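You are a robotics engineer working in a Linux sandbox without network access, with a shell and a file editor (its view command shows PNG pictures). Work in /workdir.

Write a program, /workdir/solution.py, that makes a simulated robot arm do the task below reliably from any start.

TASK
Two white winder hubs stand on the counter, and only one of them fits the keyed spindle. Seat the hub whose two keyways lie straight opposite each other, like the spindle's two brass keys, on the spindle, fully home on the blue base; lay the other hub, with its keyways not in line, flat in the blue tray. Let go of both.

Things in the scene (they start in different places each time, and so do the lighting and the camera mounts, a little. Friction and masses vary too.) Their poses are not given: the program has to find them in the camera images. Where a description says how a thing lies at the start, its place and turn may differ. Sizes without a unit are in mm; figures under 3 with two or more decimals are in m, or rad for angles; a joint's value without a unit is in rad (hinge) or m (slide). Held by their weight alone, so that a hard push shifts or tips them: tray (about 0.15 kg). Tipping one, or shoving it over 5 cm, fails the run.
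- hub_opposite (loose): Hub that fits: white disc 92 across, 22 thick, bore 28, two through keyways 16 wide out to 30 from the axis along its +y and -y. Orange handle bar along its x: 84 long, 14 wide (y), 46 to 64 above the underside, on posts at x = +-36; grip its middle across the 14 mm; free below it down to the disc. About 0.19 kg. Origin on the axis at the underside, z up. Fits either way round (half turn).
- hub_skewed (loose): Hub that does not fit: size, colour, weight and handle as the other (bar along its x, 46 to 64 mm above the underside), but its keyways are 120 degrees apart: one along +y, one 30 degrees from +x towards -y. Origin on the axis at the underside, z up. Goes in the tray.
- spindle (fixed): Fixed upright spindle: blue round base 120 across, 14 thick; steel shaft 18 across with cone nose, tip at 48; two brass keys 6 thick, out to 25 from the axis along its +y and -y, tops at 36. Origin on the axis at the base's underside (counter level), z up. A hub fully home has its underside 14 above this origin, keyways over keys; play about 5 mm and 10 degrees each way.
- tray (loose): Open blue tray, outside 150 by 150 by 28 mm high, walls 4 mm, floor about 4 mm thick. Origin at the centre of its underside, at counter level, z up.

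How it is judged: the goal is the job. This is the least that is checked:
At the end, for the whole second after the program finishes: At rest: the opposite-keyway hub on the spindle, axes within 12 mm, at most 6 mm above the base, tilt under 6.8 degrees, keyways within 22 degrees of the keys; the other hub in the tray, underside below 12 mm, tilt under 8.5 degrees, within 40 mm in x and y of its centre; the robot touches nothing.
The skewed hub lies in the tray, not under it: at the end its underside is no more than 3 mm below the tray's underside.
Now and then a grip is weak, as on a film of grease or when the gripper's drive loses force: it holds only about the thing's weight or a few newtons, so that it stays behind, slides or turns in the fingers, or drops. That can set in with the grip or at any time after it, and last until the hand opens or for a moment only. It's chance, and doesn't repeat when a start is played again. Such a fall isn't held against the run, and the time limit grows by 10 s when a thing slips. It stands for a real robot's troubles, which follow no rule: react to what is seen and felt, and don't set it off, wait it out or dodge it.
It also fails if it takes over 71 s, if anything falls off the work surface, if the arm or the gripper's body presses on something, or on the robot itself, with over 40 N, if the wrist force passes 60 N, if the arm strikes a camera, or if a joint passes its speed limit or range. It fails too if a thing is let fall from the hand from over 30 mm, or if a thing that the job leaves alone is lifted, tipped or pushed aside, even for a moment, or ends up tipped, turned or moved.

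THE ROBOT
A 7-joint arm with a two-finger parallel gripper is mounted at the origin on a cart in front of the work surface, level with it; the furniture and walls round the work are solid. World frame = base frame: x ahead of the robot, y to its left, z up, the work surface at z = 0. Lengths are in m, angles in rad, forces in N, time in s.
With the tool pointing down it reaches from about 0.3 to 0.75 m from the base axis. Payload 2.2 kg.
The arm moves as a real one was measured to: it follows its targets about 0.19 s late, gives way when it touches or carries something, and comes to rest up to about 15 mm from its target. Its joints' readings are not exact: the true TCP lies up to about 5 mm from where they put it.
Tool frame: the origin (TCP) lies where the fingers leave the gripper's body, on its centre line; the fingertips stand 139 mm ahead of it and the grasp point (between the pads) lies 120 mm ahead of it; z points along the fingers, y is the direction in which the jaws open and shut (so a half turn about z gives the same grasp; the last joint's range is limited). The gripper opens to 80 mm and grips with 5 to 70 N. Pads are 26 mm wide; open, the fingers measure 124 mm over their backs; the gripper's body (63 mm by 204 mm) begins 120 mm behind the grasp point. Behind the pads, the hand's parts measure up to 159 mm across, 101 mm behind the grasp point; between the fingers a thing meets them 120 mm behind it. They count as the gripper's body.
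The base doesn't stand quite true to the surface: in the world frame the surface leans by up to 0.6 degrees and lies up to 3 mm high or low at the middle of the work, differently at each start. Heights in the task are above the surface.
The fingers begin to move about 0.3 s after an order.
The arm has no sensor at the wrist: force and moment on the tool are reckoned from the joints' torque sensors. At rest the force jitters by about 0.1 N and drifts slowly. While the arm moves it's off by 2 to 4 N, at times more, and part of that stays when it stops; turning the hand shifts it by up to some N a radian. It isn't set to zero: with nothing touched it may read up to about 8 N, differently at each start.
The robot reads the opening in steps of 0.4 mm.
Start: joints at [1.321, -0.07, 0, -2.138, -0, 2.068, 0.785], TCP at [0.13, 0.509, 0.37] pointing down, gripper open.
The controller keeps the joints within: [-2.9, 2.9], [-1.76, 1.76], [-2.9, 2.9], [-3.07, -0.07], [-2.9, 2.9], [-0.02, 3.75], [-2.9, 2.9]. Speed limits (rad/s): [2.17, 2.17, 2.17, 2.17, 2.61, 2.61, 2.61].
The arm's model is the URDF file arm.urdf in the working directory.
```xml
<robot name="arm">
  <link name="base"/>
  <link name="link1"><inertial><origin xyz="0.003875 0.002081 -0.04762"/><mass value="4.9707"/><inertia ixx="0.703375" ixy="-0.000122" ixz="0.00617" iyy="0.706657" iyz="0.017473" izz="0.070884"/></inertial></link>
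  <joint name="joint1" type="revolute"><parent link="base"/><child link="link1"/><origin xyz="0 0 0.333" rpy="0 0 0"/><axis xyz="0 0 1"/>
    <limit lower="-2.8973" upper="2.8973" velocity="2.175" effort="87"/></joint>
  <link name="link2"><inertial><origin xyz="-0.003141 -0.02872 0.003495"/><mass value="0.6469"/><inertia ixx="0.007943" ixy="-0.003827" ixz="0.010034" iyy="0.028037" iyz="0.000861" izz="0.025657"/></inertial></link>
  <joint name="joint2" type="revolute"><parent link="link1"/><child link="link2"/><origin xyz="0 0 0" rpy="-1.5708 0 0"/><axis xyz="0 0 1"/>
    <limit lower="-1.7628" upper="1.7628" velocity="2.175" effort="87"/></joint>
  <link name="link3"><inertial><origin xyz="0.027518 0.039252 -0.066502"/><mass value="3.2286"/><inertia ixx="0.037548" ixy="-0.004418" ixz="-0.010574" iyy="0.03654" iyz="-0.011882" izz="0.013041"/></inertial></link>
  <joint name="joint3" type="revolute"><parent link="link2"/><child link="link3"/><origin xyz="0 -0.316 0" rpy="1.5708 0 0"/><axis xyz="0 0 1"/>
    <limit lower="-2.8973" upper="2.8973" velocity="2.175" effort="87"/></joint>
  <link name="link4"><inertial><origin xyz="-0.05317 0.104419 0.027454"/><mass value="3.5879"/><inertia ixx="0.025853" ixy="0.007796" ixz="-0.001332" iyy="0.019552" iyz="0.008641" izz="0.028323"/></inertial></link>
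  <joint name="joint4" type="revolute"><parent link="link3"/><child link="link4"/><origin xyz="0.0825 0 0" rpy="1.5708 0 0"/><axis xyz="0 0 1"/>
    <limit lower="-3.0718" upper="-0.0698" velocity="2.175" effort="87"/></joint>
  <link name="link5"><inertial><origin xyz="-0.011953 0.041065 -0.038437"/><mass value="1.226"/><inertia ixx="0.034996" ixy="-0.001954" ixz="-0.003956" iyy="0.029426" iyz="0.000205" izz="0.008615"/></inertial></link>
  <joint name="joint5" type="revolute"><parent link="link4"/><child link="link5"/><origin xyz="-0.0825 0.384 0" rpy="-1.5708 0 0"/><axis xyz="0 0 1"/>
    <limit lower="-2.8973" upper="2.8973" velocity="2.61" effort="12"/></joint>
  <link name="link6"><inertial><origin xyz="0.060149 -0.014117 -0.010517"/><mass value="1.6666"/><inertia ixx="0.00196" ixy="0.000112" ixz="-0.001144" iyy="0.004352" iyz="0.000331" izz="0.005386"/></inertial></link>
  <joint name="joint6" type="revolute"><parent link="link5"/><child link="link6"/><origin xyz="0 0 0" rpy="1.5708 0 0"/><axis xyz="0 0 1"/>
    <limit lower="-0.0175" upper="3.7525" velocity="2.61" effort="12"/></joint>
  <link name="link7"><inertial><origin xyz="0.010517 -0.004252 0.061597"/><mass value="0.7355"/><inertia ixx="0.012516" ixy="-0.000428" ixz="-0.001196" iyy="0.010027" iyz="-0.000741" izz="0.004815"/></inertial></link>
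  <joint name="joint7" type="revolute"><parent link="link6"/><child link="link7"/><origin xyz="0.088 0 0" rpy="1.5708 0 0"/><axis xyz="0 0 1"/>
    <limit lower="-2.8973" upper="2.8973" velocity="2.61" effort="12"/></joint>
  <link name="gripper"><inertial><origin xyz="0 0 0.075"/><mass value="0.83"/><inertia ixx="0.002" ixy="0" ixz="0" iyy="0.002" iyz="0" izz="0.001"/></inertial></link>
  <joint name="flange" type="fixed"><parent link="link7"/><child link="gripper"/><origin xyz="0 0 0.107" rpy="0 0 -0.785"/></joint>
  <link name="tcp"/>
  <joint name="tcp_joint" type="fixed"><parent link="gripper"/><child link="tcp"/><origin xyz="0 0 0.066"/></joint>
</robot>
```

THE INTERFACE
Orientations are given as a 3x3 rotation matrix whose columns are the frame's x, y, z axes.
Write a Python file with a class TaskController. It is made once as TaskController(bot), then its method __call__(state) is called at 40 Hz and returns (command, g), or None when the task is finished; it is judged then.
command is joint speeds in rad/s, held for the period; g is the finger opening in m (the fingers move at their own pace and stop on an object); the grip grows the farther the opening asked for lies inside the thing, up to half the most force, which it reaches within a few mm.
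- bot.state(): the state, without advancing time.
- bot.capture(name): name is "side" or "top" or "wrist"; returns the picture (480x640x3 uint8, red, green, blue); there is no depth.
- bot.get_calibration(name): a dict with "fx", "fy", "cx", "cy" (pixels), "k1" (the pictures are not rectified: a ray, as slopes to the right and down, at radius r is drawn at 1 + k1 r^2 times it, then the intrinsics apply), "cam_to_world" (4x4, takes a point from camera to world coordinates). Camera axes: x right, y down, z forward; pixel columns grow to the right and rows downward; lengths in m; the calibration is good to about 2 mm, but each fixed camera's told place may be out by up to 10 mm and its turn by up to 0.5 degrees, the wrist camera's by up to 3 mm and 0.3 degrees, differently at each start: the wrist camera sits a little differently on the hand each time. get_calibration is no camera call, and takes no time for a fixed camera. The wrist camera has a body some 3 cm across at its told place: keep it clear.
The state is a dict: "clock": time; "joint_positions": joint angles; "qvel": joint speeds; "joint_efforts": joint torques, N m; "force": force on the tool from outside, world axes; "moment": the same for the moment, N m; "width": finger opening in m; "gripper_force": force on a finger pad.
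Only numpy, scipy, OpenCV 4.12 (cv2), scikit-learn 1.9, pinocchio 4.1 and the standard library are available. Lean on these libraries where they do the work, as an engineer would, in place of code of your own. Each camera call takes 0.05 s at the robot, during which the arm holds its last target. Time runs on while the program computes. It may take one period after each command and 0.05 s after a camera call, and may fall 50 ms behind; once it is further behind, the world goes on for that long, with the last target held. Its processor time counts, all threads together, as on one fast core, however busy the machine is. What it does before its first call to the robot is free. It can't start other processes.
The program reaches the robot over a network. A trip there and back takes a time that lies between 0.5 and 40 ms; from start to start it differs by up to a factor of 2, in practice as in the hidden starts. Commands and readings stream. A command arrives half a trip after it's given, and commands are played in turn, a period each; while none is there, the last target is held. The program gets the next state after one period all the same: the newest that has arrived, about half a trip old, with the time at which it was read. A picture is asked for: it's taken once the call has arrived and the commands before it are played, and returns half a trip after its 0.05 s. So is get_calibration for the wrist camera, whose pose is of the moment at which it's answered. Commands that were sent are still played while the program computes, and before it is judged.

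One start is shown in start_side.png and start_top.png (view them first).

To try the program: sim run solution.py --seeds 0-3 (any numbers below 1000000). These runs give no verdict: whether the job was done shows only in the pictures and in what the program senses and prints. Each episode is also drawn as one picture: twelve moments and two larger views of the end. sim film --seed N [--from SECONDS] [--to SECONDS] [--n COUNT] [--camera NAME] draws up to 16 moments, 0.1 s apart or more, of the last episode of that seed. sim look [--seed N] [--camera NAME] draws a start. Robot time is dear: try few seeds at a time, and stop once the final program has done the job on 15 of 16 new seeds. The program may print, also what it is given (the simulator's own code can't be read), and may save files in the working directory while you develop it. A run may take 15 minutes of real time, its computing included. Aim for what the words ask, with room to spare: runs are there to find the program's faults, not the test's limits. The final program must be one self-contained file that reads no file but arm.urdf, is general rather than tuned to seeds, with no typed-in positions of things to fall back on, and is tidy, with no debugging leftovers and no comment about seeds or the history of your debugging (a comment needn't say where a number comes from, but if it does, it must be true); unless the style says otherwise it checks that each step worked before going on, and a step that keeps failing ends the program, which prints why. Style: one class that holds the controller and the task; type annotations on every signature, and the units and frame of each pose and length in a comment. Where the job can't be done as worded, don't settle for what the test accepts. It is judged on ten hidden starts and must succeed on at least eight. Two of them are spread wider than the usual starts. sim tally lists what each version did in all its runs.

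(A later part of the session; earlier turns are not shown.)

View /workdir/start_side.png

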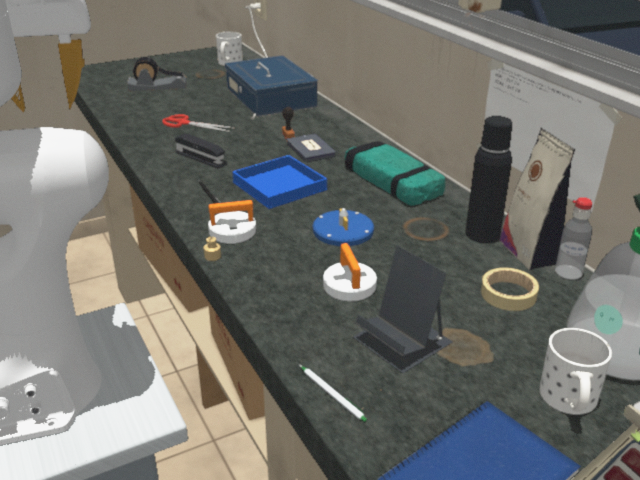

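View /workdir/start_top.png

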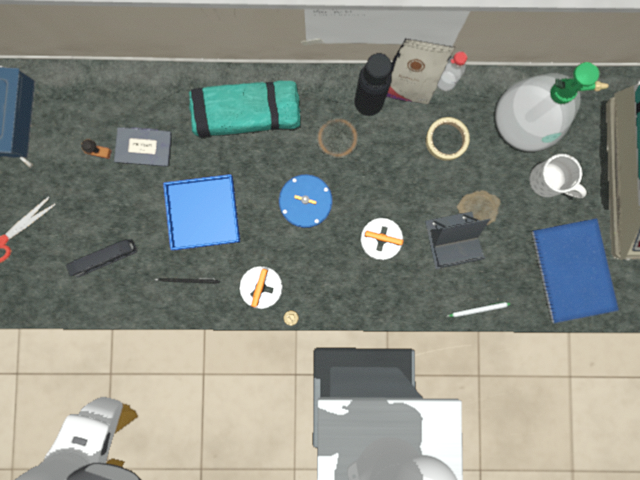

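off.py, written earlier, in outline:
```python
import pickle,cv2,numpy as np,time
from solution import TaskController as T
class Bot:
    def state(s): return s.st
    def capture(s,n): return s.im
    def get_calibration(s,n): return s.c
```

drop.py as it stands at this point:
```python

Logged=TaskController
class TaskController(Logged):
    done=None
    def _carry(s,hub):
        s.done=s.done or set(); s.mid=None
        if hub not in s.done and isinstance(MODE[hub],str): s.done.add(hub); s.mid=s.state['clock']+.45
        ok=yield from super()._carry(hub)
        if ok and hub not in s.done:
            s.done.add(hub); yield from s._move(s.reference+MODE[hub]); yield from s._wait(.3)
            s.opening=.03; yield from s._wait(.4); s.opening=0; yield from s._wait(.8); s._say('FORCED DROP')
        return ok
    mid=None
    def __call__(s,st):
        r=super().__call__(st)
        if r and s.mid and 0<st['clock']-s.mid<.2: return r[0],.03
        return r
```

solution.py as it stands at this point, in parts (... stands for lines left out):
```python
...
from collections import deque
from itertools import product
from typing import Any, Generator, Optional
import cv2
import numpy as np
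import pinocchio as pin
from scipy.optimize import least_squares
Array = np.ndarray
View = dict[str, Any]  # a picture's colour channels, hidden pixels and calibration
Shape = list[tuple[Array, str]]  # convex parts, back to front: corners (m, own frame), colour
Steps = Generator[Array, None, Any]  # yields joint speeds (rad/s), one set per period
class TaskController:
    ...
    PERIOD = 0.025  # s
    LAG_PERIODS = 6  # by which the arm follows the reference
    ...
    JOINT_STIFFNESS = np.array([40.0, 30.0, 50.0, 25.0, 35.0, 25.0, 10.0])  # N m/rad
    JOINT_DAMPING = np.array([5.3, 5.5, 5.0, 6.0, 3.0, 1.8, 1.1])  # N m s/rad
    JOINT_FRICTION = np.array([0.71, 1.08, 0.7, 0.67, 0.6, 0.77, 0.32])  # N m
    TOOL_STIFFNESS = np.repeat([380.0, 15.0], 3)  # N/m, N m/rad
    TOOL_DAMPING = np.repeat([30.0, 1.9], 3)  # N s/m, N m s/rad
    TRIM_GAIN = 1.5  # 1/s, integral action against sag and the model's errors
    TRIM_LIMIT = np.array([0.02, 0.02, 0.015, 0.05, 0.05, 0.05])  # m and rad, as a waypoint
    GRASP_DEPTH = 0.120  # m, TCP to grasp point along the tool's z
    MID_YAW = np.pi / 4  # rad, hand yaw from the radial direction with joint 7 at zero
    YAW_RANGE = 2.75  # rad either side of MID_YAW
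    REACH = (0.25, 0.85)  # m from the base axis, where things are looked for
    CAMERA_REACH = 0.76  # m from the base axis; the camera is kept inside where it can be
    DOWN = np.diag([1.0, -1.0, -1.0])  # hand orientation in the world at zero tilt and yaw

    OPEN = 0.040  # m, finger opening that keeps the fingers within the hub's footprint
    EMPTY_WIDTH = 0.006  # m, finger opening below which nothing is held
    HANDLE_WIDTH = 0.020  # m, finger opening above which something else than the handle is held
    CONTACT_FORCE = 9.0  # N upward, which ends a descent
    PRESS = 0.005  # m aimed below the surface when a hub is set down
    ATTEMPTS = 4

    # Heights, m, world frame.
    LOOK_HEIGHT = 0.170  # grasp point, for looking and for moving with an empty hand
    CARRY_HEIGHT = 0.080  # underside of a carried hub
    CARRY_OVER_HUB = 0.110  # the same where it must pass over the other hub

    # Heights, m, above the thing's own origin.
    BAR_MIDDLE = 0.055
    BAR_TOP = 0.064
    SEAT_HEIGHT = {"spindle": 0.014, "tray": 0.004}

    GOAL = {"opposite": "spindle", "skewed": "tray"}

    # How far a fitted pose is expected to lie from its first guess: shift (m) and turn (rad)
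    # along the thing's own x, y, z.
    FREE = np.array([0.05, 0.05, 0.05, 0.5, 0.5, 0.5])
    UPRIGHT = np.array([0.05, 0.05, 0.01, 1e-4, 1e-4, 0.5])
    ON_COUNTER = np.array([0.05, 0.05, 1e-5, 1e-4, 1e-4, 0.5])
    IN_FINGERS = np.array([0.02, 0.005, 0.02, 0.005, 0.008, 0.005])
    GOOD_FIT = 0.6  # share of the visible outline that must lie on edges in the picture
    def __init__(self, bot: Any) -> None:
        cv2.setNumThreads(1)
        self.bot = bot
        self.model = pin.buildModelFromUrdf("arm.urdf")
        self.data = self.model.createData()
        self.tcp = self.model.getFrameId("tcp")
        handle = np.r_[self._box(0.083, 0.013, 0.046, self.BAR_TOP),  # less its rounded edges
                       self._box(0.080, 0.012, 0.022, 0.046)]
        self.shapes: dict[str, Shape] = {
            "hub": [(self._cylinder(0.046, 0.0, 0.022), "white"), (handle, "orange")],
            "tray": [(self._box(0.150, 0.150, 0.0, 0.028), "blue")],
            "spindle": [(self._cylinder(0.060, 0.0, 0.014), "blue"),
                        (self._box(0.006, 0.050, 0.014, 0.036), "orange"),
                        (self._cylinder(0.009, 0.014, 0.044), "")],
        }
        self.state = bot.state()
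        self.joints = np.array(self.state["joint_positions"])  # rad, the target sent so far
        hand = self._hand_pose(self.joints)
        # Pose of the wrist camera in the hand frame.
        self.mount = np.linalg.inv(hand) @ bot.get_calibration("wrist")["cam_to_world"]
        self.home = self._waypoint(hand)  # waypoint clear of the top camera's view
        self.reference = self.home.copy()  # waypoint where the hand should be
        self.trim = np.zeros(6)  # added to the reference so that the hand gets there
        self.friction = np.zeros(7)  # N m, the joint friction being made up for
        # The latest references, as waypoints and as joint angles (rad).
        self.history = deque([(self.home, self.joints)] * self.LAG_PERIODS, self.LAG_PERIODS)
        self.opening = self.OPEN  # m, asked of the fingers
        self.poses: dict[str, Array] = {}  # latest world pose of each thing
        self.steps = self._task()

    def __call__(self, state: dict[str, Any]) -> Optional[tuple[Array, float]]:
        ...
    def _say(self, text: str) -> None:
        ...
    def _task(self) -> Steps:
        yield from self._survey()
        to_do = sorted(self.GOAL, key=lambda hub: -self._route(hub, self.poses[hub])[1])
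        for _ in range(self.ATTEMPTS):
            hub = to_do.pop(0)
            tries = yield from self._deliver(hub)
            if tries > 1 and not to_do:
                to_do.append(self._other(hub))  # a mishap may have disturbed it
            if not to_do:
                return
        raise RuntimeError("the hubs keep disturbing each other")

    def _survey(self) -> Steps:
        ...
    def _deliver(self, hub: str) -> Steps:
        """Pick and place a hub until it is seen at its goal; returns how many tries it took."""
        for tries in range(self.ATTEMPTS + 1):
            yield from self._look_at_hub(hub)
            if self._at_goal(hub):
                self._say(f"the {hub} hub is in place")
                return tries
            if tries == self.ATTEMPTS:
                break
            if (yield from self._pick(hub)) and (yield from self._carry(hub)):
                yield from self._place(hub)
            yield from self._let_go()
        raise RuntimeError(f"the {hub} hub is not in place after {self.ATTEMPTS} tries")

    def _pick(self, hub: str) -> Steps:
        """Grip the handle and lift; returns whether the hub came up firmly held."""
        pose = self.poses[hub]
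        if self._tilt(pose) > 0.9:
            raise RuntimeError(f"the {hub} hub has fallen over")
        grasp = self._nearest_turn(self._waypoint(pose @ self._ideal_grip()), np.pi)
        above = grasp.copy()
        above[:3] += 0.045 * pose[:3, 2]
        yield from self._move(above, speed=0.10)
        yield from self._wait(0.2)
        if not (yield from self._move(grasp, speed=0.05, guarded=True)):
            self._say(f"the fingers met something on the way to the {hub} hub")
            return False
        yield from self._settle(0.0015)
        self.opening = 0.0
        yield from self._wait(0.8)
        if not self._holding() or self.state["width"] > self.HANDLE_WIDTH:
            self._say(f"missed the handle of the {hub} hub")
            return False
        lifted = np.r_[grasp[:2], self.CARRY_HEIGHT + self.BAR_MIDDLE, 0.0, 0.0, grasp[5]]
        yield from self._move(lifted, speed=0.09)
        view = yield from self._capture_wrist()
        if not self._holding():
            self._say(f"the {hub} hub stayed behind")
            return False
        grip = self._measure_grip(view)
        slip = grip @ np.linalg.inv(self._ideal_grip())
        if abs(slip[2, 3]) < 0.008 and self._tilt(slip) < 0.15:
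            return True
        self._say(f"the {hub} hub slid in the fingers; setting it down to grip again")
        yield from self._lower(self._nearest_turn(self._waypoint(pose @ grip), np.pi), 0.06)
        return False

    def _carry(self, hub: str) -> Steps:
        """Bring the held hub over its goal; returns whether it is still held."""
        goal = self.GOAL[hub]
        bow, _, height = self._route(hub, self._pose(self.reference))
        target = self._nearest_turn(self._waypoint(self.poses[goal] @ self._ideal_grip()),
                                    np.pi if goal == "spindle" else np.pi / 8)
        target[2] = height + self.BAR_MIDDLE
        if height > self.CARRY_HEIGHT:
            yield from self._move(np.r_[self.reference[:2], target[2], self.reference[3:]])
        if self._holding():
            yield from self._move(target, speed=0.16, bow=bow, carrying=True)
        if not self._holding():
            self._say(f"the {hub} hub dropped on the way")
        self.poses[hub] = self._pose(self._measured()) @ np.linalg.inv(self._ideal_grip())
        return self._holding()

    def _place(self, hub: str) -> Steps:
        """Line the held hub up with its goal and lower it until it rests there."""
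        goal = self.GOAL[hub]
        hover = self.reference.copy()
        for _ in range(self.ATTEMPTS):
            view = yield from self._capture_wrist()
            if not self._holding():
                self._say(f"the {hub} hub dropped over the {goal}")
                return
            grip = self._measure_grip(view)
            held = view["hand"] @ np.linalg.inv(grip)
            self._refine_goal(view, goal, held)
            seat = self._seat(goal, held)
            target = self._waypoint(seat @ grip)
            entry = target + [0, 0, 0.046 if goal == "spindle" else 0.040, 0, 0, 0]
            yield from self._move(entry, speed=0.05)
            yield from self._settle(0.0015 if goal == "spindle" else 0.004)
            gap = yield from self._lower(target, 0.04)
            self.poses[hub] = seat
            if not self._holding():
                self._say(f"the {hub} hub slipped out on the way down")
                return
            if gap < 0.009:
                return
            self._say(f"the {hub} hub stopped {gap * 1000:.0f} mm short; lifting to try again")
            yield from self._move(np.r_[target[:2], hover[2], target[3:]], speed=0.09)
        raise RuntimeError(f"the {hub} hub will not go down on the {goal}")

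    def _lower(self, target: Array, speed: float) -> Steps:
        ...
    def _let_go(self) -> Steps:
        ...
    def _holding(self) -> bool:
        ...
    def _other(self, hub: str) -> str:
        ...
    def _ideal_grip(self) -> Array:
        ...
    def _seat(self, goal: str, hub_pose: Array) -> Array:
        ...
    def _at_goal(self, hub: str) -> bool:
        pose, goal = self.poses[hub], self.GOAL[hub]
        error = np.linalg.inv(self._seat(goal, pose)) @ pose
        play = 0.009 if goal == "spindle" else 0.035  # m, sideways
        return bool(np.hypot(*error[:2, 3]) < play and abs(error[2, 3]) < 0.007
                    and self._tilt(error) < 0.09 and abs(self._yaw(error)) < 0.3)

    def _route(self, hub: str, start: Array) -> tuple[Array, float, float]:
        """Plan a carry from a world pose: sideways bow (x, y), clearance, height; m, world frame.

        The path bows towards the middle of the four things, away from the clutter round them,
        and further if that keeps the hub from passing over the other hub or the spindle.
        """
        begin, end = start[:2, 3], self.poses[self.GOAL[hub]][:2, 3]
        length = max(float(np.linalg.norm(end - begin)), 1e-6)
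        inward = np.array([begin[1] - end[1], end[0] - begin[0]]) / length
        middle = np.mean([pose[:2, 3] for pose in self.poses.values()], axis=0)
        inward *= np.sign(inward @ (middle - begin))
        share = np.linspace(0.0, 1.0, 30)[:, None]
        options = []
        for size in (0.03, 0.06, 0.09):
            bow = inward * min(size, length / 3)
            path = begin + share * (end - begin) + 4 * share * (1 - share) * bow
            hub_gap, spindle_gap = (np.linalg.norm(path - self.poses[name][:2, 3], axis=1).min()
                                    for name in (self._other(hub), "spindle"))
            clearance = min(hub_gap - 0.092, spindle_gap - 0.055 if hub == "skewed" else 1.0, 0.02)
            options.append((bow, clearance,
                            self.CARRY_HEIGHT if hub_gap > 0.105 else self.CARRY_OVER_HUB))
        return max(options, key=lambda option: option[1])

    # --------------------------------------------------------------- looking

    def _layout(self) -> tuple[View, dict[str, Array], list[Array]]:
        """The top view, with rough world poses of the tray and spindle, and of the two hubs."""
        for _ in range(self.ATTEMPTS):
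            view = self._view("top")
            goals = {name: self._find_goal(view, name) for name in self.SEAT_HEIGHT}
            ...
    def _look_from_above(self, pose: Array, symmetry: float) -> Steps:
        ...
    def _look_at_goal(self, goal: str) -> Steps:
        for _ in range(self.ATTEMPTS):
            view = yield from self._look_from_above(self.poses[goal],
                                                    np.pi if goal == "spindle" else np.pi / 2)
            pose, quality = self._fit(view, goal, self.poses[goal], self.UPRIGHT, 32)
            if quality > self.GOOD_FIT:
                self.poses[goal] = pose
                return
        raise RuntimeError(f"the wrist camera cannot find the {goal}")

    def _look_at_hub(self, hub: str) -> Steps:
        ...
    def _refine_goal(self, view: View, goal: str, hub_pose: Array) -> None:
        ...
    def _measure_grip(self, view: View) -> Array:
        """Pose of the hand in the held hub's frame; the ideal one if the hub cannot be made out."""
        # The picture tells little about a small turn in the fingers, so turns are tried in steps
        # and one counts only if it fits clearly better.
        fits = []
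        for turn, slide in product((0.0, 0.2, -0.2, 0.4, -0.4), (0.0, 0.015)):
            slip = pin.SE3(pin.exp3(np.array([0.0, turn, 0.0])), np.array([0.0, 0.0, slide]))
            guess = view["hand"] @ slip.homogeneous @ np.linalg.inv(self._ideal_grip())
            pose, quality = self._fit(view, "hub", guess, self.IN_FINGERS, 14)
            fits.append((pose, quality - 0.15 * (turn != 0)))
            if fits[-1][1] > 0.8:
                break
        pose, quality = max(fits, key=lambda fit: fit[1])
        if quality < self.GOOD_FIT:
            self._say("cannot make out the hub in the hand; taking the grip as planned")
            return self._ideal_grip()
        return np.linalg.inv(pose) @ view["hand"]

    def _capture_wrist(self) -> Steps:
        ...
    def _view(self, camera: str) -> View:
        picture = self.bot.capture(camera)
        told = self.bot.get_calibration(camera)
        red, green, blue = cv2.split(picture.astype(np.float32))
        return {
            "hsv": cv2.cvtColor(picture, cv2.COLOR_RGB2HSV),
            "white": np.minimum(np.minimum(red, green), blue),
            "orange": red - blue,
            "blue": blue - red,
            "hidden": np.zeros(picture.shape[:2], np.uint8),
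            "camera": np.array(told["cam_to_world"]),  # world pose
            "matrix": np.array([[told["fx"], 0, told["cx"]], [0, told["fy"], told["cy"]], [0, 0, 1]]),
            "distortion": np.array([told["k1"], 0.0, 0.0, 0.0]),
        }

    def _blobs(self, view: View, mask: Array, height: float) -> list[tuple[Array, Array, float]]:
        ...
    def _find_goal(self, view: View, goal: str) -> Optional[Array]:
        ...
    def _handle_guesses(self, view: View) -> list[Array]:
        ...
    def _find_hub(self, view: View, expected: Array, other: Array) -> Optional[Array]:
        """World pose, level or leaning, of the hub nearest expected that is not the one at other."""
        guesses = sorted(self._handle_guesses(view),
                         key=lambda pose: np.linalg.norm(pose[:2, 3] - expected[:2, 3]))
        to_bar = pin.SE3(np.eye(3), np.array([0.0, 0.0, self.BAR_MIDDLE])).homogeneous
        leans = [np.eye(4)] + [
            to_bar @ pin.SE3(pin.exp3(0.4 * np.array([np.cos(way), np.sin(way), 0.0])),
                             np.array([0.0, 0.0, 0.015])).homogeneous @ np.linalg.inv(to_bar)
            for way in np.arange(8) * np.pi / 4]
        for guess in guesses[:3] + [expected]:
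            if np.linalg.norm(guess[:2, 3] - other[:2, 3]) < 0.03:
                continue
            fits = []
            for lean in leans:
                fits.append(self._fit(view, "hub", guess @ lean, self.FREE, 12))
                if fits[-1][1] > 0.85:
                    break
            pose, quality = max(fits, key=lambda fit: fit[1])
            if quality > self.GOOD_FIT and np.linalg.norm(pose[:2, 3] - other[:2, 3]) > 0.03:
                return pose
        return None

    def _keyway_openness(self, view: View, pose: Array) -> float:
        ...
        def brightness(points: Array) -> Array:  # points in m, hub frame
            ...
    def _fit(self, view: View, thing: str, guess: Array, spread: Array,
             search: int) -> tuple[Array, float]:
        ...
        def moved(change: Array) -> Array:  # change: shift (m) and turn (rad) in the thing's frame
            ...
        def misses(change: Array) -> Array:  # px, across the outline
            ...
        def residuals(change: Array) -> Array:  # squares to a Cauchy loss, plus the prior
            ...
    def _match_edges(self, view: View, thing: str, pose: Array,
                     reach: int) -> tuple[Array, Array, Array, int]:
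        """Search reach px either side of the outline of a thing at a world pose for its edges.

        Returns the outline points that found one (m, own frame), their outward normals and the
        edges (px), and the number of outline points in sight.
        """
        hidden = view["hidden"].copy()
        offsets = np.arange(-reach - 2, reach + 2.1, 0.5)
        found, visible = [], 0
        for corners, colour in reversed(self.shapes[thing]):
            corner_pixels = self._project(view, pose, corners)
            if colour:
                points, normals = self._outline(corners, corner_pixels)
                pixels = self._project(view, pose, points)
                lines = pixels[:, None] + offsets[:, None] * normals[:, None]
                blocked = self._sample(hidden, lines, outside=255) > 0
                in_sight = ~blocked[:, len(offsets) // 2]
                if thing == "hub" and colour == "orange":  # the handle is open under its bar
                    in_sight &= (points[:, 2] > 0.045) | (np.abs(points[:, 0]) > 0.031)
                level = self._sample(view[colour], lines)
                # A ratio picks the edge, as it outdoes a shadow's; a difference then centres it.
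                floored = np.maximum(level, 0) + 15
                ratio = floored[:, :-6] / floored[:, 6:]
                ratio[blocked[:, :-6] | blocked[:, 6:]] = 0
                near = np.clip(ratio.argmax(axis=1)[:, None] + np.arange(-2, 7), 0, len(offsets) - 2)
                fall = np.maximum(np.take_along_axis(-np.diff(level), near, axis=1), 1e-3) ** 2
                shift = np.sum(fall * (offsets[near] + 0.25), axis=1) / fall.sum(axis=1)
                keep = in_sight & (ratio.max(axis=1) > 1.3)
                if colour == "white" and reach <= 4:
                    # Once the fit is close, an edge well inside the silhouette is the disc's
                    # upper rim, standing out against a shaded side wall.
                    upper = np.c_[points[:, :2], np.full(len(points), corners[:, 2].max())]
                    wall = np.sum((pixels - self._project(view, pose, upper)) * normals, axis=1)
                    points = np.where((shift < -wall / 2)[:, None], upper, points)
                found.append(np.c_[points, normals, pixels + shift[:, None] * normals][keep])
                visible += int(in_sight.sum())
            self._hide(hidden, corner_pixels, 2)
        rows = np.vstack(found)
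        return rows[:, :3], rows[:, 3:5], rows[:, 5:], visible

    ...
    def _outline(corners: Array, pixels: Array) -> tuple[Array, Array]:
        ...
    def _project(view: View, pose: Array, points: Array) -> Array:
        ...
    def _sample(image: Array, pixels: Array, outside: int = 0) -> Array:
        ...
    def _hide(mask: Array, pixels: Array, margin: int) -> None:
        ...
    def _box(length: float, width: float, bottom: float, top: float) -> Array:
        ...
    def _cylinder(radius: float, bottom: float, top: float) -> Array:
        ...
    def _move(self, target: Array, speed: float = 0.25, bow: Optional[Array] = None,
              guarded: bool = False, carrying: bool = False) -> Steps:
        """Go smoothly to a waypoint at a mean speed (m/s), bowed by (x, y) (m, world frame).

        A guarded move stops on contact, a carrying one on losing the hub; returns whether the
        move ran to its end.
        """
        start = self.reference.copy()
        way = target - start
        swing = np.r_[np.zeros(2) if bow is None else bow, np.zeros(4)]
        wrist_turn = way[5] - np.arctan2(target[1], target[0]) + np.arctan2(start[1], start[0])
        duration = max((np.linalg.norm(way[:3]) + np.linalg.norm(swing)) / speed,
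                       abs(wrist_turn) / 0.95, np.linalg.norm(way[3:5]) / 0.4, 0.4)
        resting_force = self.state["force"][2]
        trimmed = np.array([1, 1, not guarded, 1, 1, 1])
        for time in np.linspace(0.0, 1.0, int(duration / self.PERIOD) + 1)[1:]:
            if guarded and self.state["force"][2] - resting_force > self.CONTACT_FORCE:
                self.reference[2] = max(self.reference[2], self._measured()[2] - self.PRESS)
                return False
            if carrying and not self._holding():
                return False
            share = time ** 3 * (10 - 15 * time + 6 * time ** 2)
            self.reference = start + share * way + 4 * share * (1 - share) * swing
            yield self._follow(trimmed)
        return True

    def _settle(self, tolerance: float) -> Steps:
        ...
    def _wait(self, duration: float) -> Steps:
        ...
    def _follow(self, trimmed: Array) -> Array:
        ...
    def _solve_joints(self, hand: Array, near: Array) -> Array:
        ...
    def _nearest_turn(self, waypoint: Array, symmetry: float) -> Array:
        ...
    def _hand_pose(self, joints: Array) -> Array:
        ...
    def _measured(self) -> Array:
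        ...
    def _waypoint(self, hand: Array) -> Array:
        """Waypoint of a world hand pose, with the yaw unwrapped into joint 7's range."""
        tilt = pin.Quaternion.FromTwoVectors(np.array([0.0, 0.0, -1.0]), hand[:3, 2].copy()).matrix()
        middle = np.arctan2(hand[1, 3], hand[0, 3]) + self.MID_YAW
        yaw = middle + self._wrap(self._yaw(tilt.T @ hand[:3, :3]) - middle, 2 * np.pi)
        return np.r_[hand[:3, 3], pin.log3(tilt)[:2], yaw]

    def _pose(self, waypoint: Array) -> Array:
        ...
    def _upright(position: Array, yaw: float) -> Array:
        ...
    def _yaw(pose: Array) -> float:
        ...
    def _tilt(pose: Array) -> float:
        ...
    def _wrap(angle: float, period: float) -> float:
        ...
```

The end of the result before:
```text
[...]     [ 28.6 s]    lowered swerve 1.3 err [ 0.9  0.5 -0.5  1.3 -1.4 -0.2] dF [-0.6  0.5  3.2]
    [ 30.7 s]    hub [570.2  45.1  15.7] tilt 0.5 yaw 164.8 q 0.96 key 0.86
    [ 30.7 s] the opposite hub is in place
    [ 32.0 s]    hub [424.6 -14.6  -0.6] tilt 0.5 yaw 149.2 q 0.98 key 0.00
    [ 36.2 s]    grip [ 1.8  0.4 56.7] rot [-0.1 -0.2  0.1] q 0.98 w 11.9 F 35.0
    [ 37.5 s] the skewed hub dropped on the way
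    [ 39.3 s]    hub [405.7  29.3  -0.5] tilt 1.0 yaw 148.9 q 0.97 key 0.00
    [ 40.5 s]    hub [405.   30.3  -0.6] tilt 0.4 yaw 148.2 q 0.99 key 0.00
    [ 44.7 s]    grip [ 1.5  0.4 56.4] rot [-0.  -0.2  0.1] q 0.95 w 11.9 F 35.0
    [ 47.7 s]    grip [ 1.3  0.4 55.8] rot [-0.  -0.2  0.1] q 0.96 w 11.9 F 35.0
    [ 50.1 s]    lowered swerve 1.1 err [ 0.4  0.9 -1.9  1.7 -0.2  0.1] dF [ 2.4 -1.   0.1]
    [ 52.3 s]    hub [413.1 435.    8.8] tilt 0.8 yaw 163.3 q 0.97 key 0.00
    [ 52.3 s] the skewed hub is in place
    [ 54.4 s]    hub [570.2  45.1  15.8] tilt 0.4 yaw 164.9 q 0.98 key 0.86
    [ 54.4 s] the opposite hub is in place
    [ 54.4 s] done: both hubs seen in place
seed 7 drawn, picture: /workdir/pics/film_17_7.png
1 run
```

```bash
cd /workdir; python3 - <<'E'
import pickle,cv2,numpy as np
o=[]
for tag,ts in (('39440411',(17.4,19.2,21.3)),('40992895',(30.9,33.1,36.9)),('40951273',(14.8,17.4,19.6))):
    log,p=pickle.load(open(f'd/r{tag}.pkl','rb'))
    o.append(np.hstack([min(p,key=lambda x:abs(x[1]-t))[2][...,::-1] for t in ts]))
cv2.imwrite('m.png',np.vstack(o))
E
```

View /workdir/m.png

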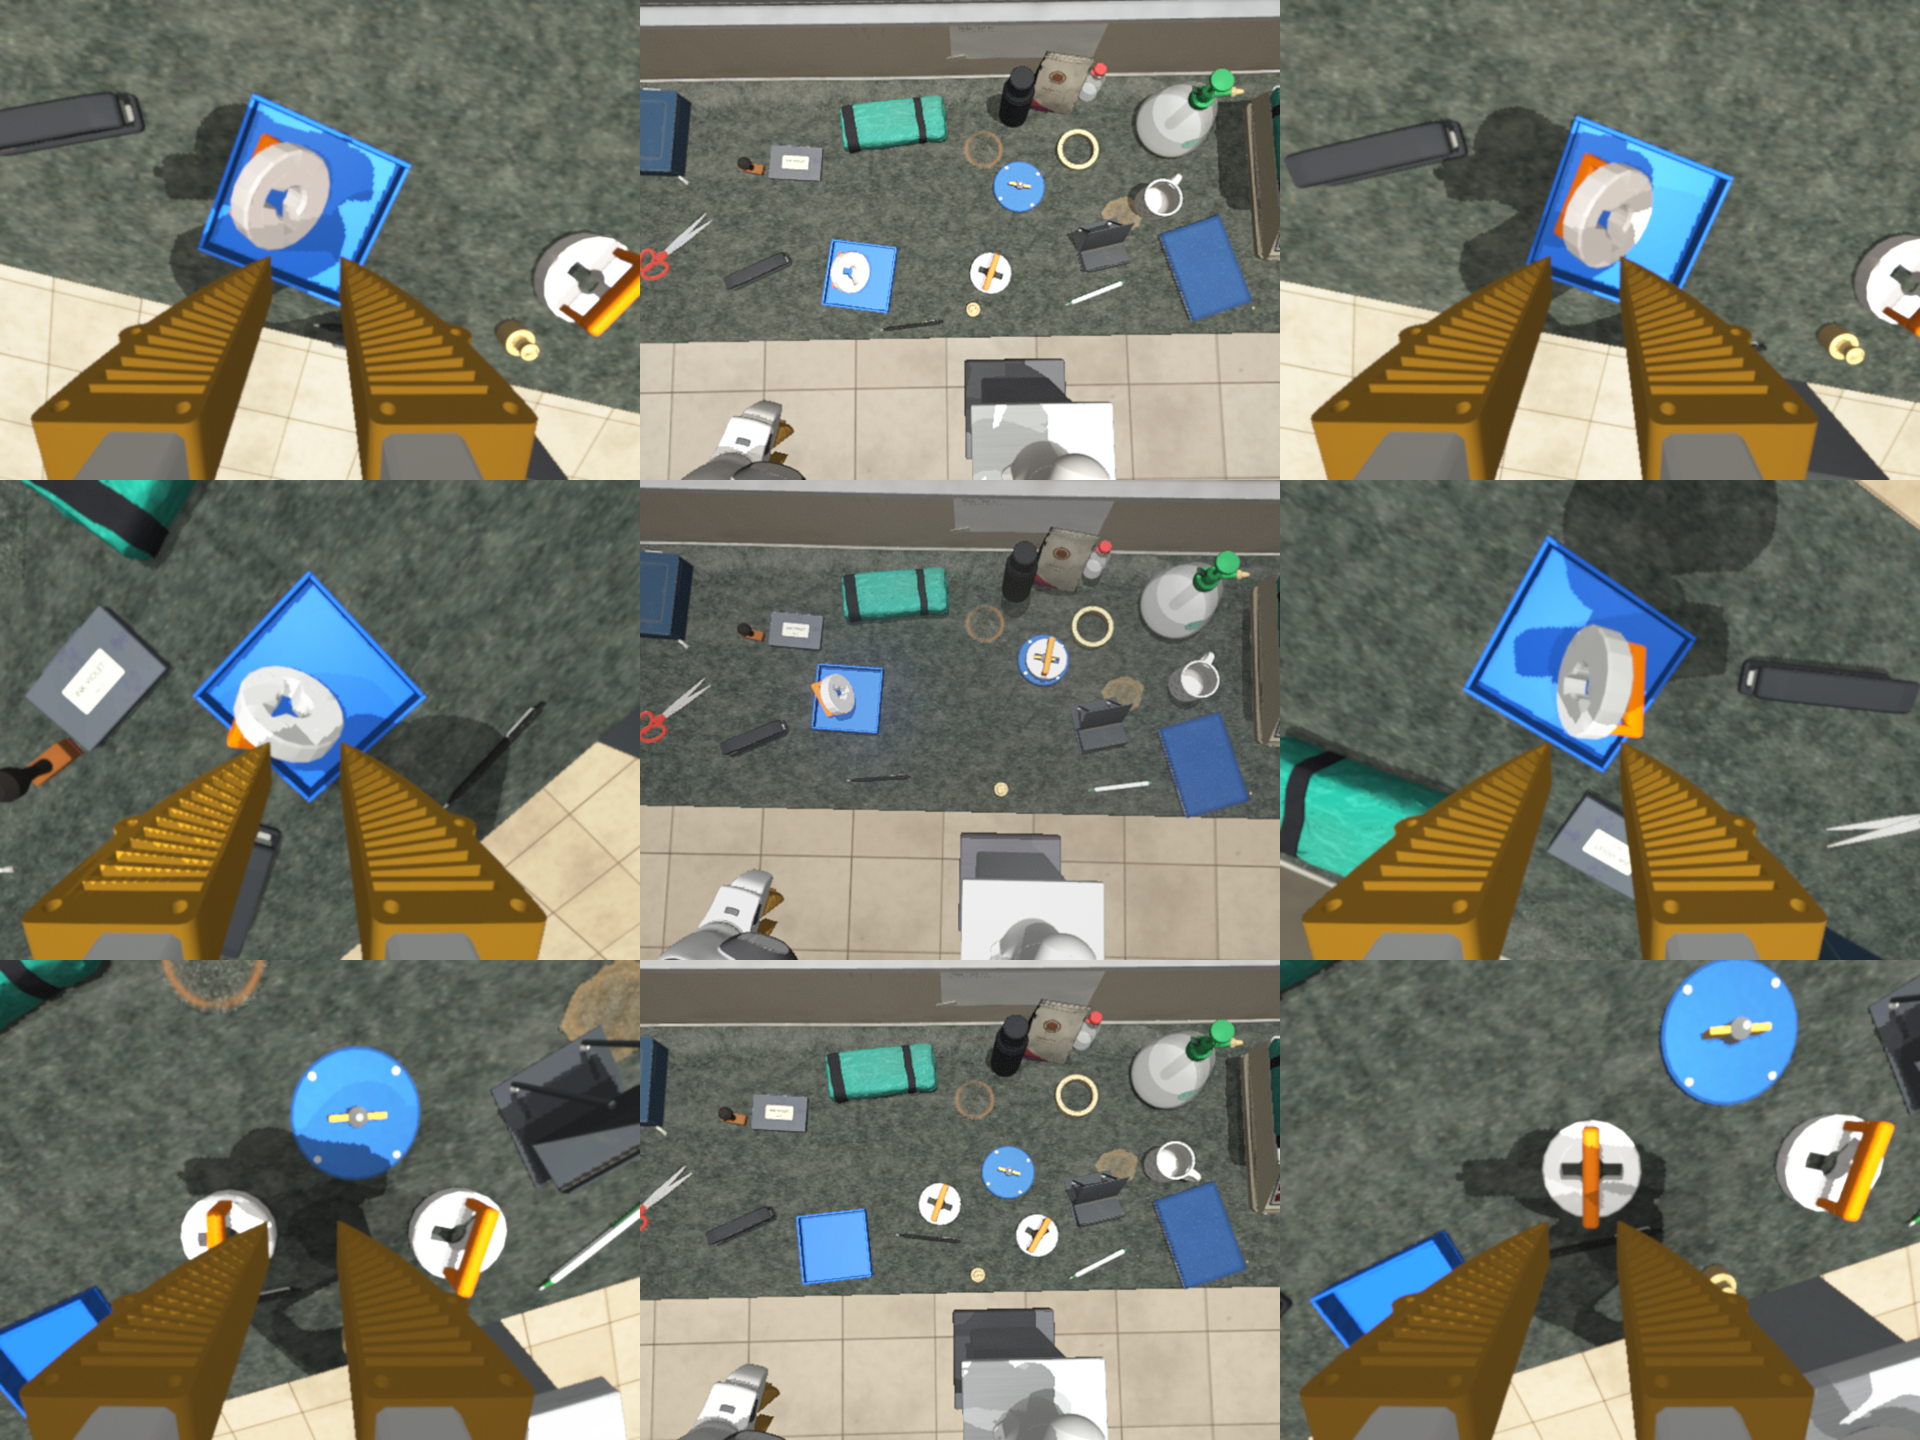

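```bash
cd /workdir; python3 - <<'E'
s=open('solution.py').read()
def rep(a,b):
    global s
    assert s.count(a)==1,a
    s=s.replace(a,b)
rep('''    # Heights, m, world frame.
    LOOK_HEIGHT = 0.170  # grasp point, for looking and for moving with an empty hand
    CARRY_HEIGHT = 0.080  # underside of a carried hub
    CARRY_OVER_HUB = 0.110  # the same where it must pass over the other hub

    # Heights, m, above the thing's own origin.
    BAR_MIDDLE = 0.055
    BAR_TOP = 0.064
    SEAT_HEIGHT = {"spindle": 0.014, "tray": 0.004}
''','''    LOOK_HEIGHT = 0.170  # m, world frame: grasp point when looking and when the hand is empty
    # A hub is carried low, as one that falls far onto an edge turns over.
    LIFT_HEIGHT = 0.060  # m, least height of its underside above the counter on setting out
    HEADROOM = 0.020  # m between its underside and what it passes over

    # Heights, m, above the thing's own origin.
    BAR_MIDDLE = 0.055
    TOP = {"hub": 0.064, "spindle": 0.048, "tray": 0.028}
    SEAT_HEIGHT = {"spindle": 0.014, "tray": 0.004}
''')
rep('0.046, self.BAR_TOP),  # less its rounded edges','0.046, 0.064),  # the bar less its rounded edges')
rep("key=lambda hub: -self._route(hub, self.poses[hub])[1])","key=lambda hub: -self._route(hub)[0])")
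rep('''            if (yield from self._pick(hub)) and (yield from self._carry(hub)):
''','''            _, bow, first, last = self._route(hub)
            if (yield from self._pick(hub, first)) and (yield from self._carry(hub, bow, last)):
''')
rep('''    def _pick(self, hub: str) -> Steps:
        """Grip the handle and lift; returns whether the hub came up firmly held."""''','''    def _pick(self, hub: str, height: float) -> Steps:
        """Lift a hub to a height (m, world frame); returns whether it came up firmly held."""''')
rep("self.CARRY_HEIGHT + self.BAR_MIDDLE, 0.0","height + self.BAR_MIDDLE, 0.0")
rep("self._move(lifted, speed=0.09)","self._move(lifted, speed=0.07)")
a=s.index("    def _carry("); b=s.index('''        if not self._holding():
            self._say(f"the {hub} hub dropped on the way")''')
s=s[:a]+'''    def _carry(self, hub: str, bow: Array, height: float) -> Steps:
        """Bring the held hub over its goal; returns whether it is still held.

        The path is bowed by (x, y) and ends with the hub's underside at height; m, world frame.
        """
        goal = self.GOAL[hub]
        target = self._nearest_turn(self._waypoint(self.poses[goal] @ self._ideal_grip()),
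                                    np.pi if goal == "spindle" else np.pi / 8)
        target[2] = height + self.BAR_MIDDLE
        yield from self._move(target, speed=0.16, bow=bow, carrying=True)
'''+s[b:]
rep('''            entry = target + [0, 0, 0.046 if goal == "spindle" else 0.040, 0, 0, 0]
''','''            entry = target + [0, 0, self.TOP[goal] - self.SEAT_HEIGHT[goal] + 0.012, 0, 0, 0]
''')
a=s.index("    def _route("); b=s.index("    # --------------------------------------------------------------- looking")
s=s[:a]+'''    def _route(self, hub: str) -> tuple[float, Array, float, float]:
        """Plan a hub's carry: clearance, bow (x, y), first and last height; m, world frame.

        The path bows towards the middle of the four things, away from the clutter round them,
        and further if that keeps the hub from passing over the other hub or the spindle.
        """
        goal, other, spindle = (self.poses[name][:3, 3]
                                for name in (self.GOAL[hub], self._other(hub), "spindle"))
        begin = self.poses[hub][:2, 3]
        way = goal[:2] - begin
        middle = np.mean([pose[:2, 3] for pose in self.poses.values()], axis=0)
        length = max(float(np.linalg.norm(way)), 1e-6)
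        inward = np.array([-way[1], way[0]]) / length
        inward *= np.sign(inward @ (middle - begin))
        share = np.linspace(0.0, 1.0, 30)[:, None]
        options = []
        for size in (0.03, 0.06, 0.09):
            bow = inward * min(size, length / 3)
            path = begin + share * way + 4 * share * (1 - share) * bow
            # Sideways gaps from the disc's rim to the other disc, and to the spindle's keys.
            hub_gap = np.linalg.norm(path - other[:2], axis=1).min() - 0.092
            spindle_gap = np.linalg.norm(path - spindle[:2], axis=1).min() - 0.071
            height = self.HEADROOM + max(goal[2] + self.TOP[self.GOAL[hub]],
                                         (other[2] + self.TOP["hub"]) * (hub_gap < 0.015),
                                         (spindle[2] + self.TOP["spindle"]) * (spindle_gap < 0.015))
            clearance = min(hub_gap, 0.02 if self.GOAL[hub] == "spindle" else spindle_gap, 0.02)
            options.append((clearance, bow, max(height, spindle[2] + self.LIFT_HEIGHT), height))
        return max(options, key=lambda option: option[0])

'''+s[b:]
open('solution.py','w').write(s)
d=open('drop.py').read().replace("_carry(s,hub)","_carry(s,hub,*a)").replace("_carry(hub)","_carry(hub,*a)"); open('drop.py','w').write(d)
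E
(cat solution.py hooks.py drop.py; echo "MODE=dict(skewed=np.array([0.0,-.05,0,0,0,0]),opposite=np.array([.03,.008,0,0,0,.6]))") > devA.py
sim run devA.py --seeds 5-6 | grep -v "fit "
```

```text
seed 5: ran (57.12 s, 0.54 s of it while the program computed)
  peaks (forces smoothed over 0.04 s; joint_speed as a share of its limit): {'wrist_N': 8.21, 'joint_speed': 0.69}
  printed:
    tag 39440411
    [  5.2 s]    hub [448.2 105.3  -3.3] tilt 0.5 yaw 159.9 q 0.98 key 1.00
    [  6.4 s]    hub [546.1 183.9  -2.2] tilt 0.1 yaw 179.7 q 0.99 key 0.00
    [  7.2 s]    hub [546.5 184.   -2. ] tilt 0.2 yaw 179.7 q 0.98 key 0.00
    [ 11.4 s]    grip [ 0.3  1.8 54.9] rot [-0.1 -0.4  0.1] q 0.88 w 11.9 F 35.0
    [ 15.0 s] FORCED DROP
    [ 15.3 s] the skewed hub dropped over the tray
    [ 17.4 s]    hub [451.2 349.8  20.3] tilt 15.7 yaw 34.6 q 0.10 key 0.04
    [ 21.5 s]    grip [-3.8  2.3 54.6] rot [-0.1 -0.5  0. ] q 0.84 w 11.9 F 34.9
    [ 22.5 s]    grip [-3.7  2.3 54.4] rot [-0.  -0.5  0. ] q 0.84 w 11.9 F 34.9
    [ 24.4 s]    lowered swerve 2.8 err [ 0.6  0.4 -1.3  1.5 -3.2  2.3] dF [-1.5 -1.4  1.8]
    [ 26.6 s]    hub [452.4 397.9   5. ] tilt 0.8 yaw 36.8 q 0.97 key 0.00
    [ 26.6 s] the skewed hub is in place
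    [ 28.1 s]    hub [448.2 105.4  -4. ] tilt 0.7 yaw 159.8 q 0.98 key 1.00
    [ 32.4 s]    grip [ 2.1  1.9 56. ] rot [-0.1 -0.3  0.1] q 0.88 w 11.9 F 35.0
    [ 36.1 s] FORCED DROP
    [ 36.4 s] the opposite hub dropped over the spindle
    [ 38.5 s]    hub [732.1  74.2   4. ] tilt 9.3 yaw 8.8 q 0.92 key 0.84
    [ 42.5 s]    hub [729.3  76.1   5.7] tilt 10.1 yaw 7.8 q 0.98 key 0.78
    [ 46.6 s]    grip [-1.1  1.7 54.3] rot [-0.4 -0.3  0.3] q 0.80 w 11.9 F 35.0
    [ 48.0 s]    grip [-0.9  1.7 54.8] rot [-0.4 -0.3  0.2] q 0.84 w 11.9 F 35.0
    [ 50.1 s]    lowered swerve 1.4 err [ 0.9 -0.5 -1.  -1.5 -2.1 -0.8] dF [ 0.  -1.6  4.4]
    [ 52.2 s]    hub [646.4  37.1  14.5] tilt 0.8 yaw 167.7 q 0.91 key 0.75
    [ 52.2 s] the opposite hub is in place
    [ 55.7 s]    hub [452.1 397.7   4.4] tilt 0.4 yaw 36.8 q 0.95 key 0.00
    [ 55.7 s] the skewed hub is in place
    [ 55.7 s] done: both hubs seen in place
seed 6: stopped at 21.27 s: the force at the wrist passed 60 N (21.27 s, 0.19 s of it while the program computed)
  peaks (forces smoothed over 0.04 s; joint_speed as a share of its limit): {'wrist_N': 69.67, 'joint_speed': 0.71}
  printed:
    tag 40992895
    [  6.1 s]    hub [445.9 232.6   6. ] tilt 0.4 yaw 132.4 q 0.97 key 0.00
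    [  8.8 s]    hub [543.3 102.3   4.9] tilt 0.2 yaw 60.7 q 0.98 key 0.95
    [  9.6 s]    hub [543.3 102.3   5. ] tilt 0.2 yaw 60.8 q 0.98 key 0.96
    [ 13.8 s]    grip [-0.4  1.7 57.1] rot [-0.1 -0.1  0. ] q 0.86 w 11.9 F 35.0
    [ 17.1 s] FORCED DROP
    [ 17.4 s] the opposite hub dropped over the spindle
    [ 19.6 s]    hub [742.7  12.5  10.5] tilt 10.0 yaw 26.1 q 0.95 key 0.92
    [ 20.6 s]    hub [744.   10.8  13.5] tilt 10.4 yaw 25.6 q 0.98 key 0.97
seed 5 drawn, picture: /workdir/pics/film_19_5.png
seed 6 drawn, picture: /workdir/pics/film_19_6.png
2 run
```

```bash
cd /workdir; sim film --seed 6 --from 19.8 --to 21.3 --n 6 --camera side
```

View /workdir/pics/film_19_6.png

```text
picture: /workdir/pics/part_0_6.png
```

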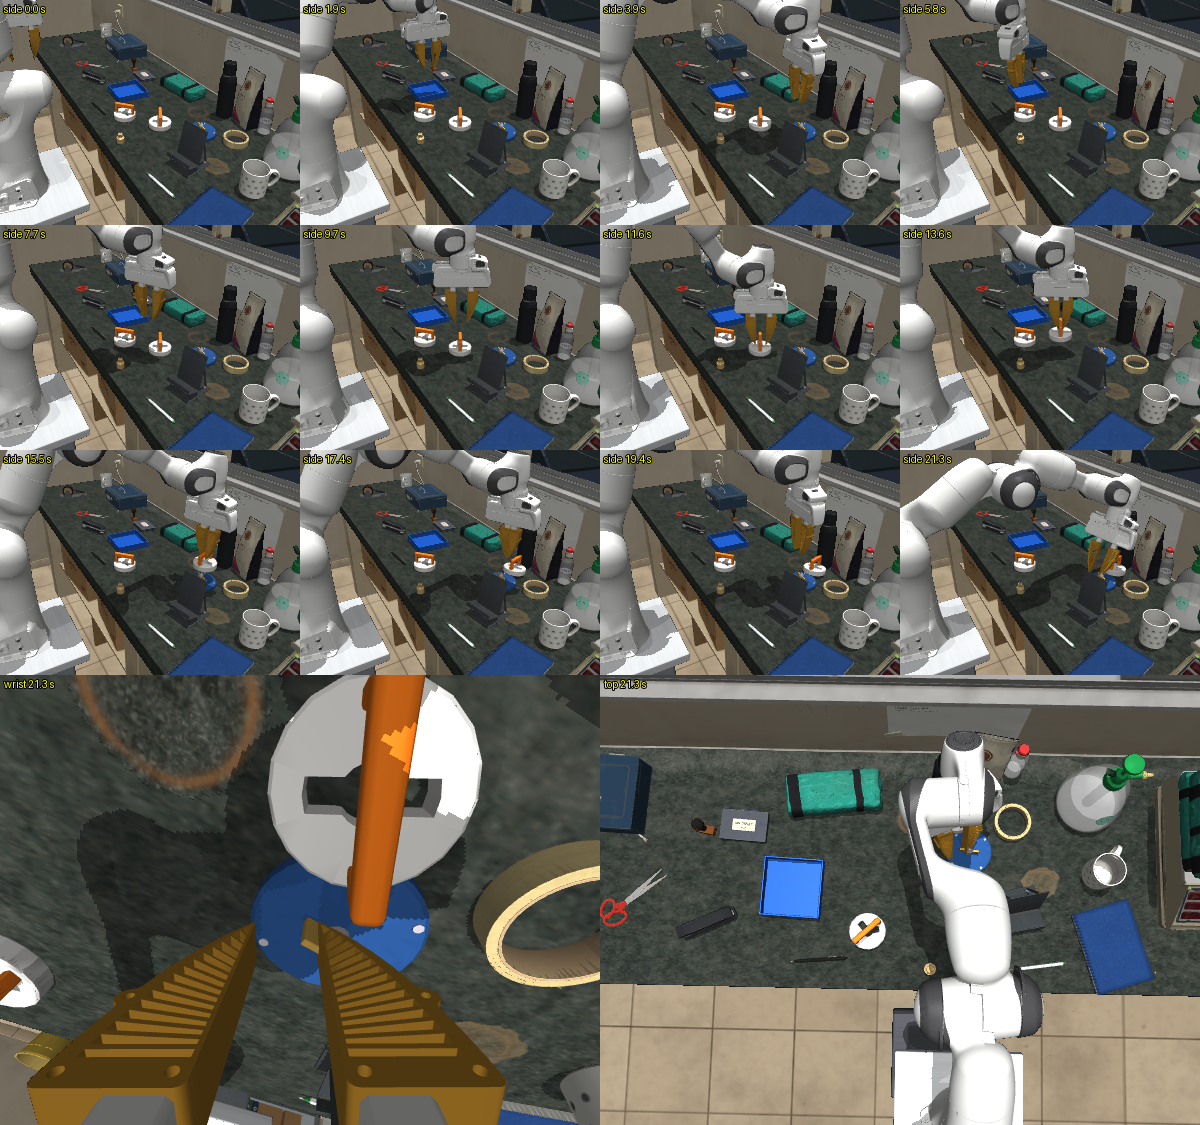

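```bash
cd /workdir; python3 - <<'E'
s=open('solution.py').read()
def rep(a,b):
    global s
    assert s.count(a)==1,a
    s=s.replace(a,b)
rep("YAW_RANGE = 2.75","YAW_RANGE = 2.80")
rep('''        yield from self._move(above, speed=0.10)
        yield from self._wait(0.2)
        if not (yield from self._move(grasp, speed=0.05, guarded=True)):
            self._say(f"the fingers met something on the way to the {hub} hub")
            return False
''','''        for waypoint, speed in ((above, 0.08), (grasp, 0.05)):
            if not (yield from self._move(waypoint, speed=speed, guarded=True)):
                self._say(f"the hand met something on the way to the {hub} hub")
                return False
''')
rep('''            pose, quality = self._fit(view, goal, self.poses[goal], self.UPRIGHT, 32)
''','''            fits = [self._fit(view, goal, self.poses[goal], self.UPRIGHT, search)
                    for search in (16, 32, 56)]
            pose, quality = max(fits, key=lambda fit: fit[1])
''')
rep('''            "matrix": np.array([[told["fx"], 0, told["cx"]], [0, told["fy"], told["cy"]], [0, 0, 1]]),
''','''            "matrix": np.array([[told["fx"], 0.0, told["cx"]],
                                [0.0, told["fy"], told["cy"]],
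                                [0.0, 0.0, 1.0]]),
''')
rep('''                near = np.clip(ratio.argmax(axis=1)[:, None] + np.arange(-2, 7), 0, len(offsets) - 2)
''','''                near = ratio.argmax(axis=1)[:, None] + np.arange(-2, 7)
                near = np.clip(near, 0, len(offsets) - 2)
''')
rep('''        tilt = pin.Quaternion.FromTwoVectors(np.array([0.0, 0.0, -1.0]), hand[:3, 2].copy()).matrix()
''','''        tilt = pin.Quaternion.FromTwoVectors(self.DOWN[2], hand[:3, 2].copy()).matrix()
''')
rep('''"""Pose of the hand in the held hub's frame; the ideal one if the hub cannot be made out."""''','''"""Pose of the hand in the held hub's frame; the ideal one if the hub is not made out."""''')
rep('''"""World pose, level or leaning, of the hub nearest expected that is not the one at other."""''','''"""World pose of the hub nearest one world pose, leaving out the hub at the other."""''')
rep('''        """Go smoothly to a waypoint at a mean speed (m/s), bowed by (x, y) (m, world frame).
''','''        """Go smoothly to a waypoint at a mean speed (m/s), bowed by (x, y) in m, world frame.
''')
open('solution.py','w').write(s)
E
awk 'length>100' solution.py
for s in $(seq 500 559); do f=$(sim look --seed $s --camera top | awk '{print $2}'); cp $f d/top_$s.png; done
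cat > off2.py <<'E'
import cv2,numpy as np,glob
from off import c,b,sh
b.c=sh[0][2]
for name,fn in (('plain',lambda i:i),('dark',lambda i:i*.6),('bright',lambda i:i*1.3),('haze',lambda i:i*.88+25)):
  R=[];bad=[]
  for f in sorted(glob.glob('d/top_*.png')):
    b.im=np.clip(fn(cv2.imread(f)[...,::-1].astype(float)),0,255).astype(np.uint8).copy()
    try:
        v,g,h=c._layout(); k=[c._keyway_openness(v,x) for x in h]
        R.append([abs(k[0]-k[1]),min(c._fit(v,'hub',x,c.ON_COUNTER,5)[1] for x in h)]+[c._fit(v,n,x,c.ON_COUNTER,5)[1] for n,x in g.items()]+[-abs(np.degrees(c._wrap(c._yaw(g['spindle']),np.pi)))])
    except RuntimeError as e: bad.append(f)
  print(name,len(R),np.min(R,0),bad)
E
OMP_NUM_THREADS=1 python3 off2.py
```

```text
plain 96 [  0.5285   0.8731   0.9375   0.8444 -29.7688] []
dark 96 [  0.527    0.8806   0.9231   0.9556 -29.7518] []
bright 81 [  0.7874   0.8045   0.9394   0.7556 -29.0032] ['d/top_13.png', 'd/top_15.png', 'd/top_22.png', 'd/top_26.png', 'd/top_35.png', 'd/top_42.png', 'd/top_500.png', 'd/top_514.png', 'd/top_521.png', 'd/top_523.png', 'd/top_526.png', 'd/top_536.png', 'd/top_539.png', 'd/top_553.png', 'd/top_556.png']
haze 95 [  0.5296   0.8806   0.9242   0.8444 -30.2856] ['d/top_15.png']
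```

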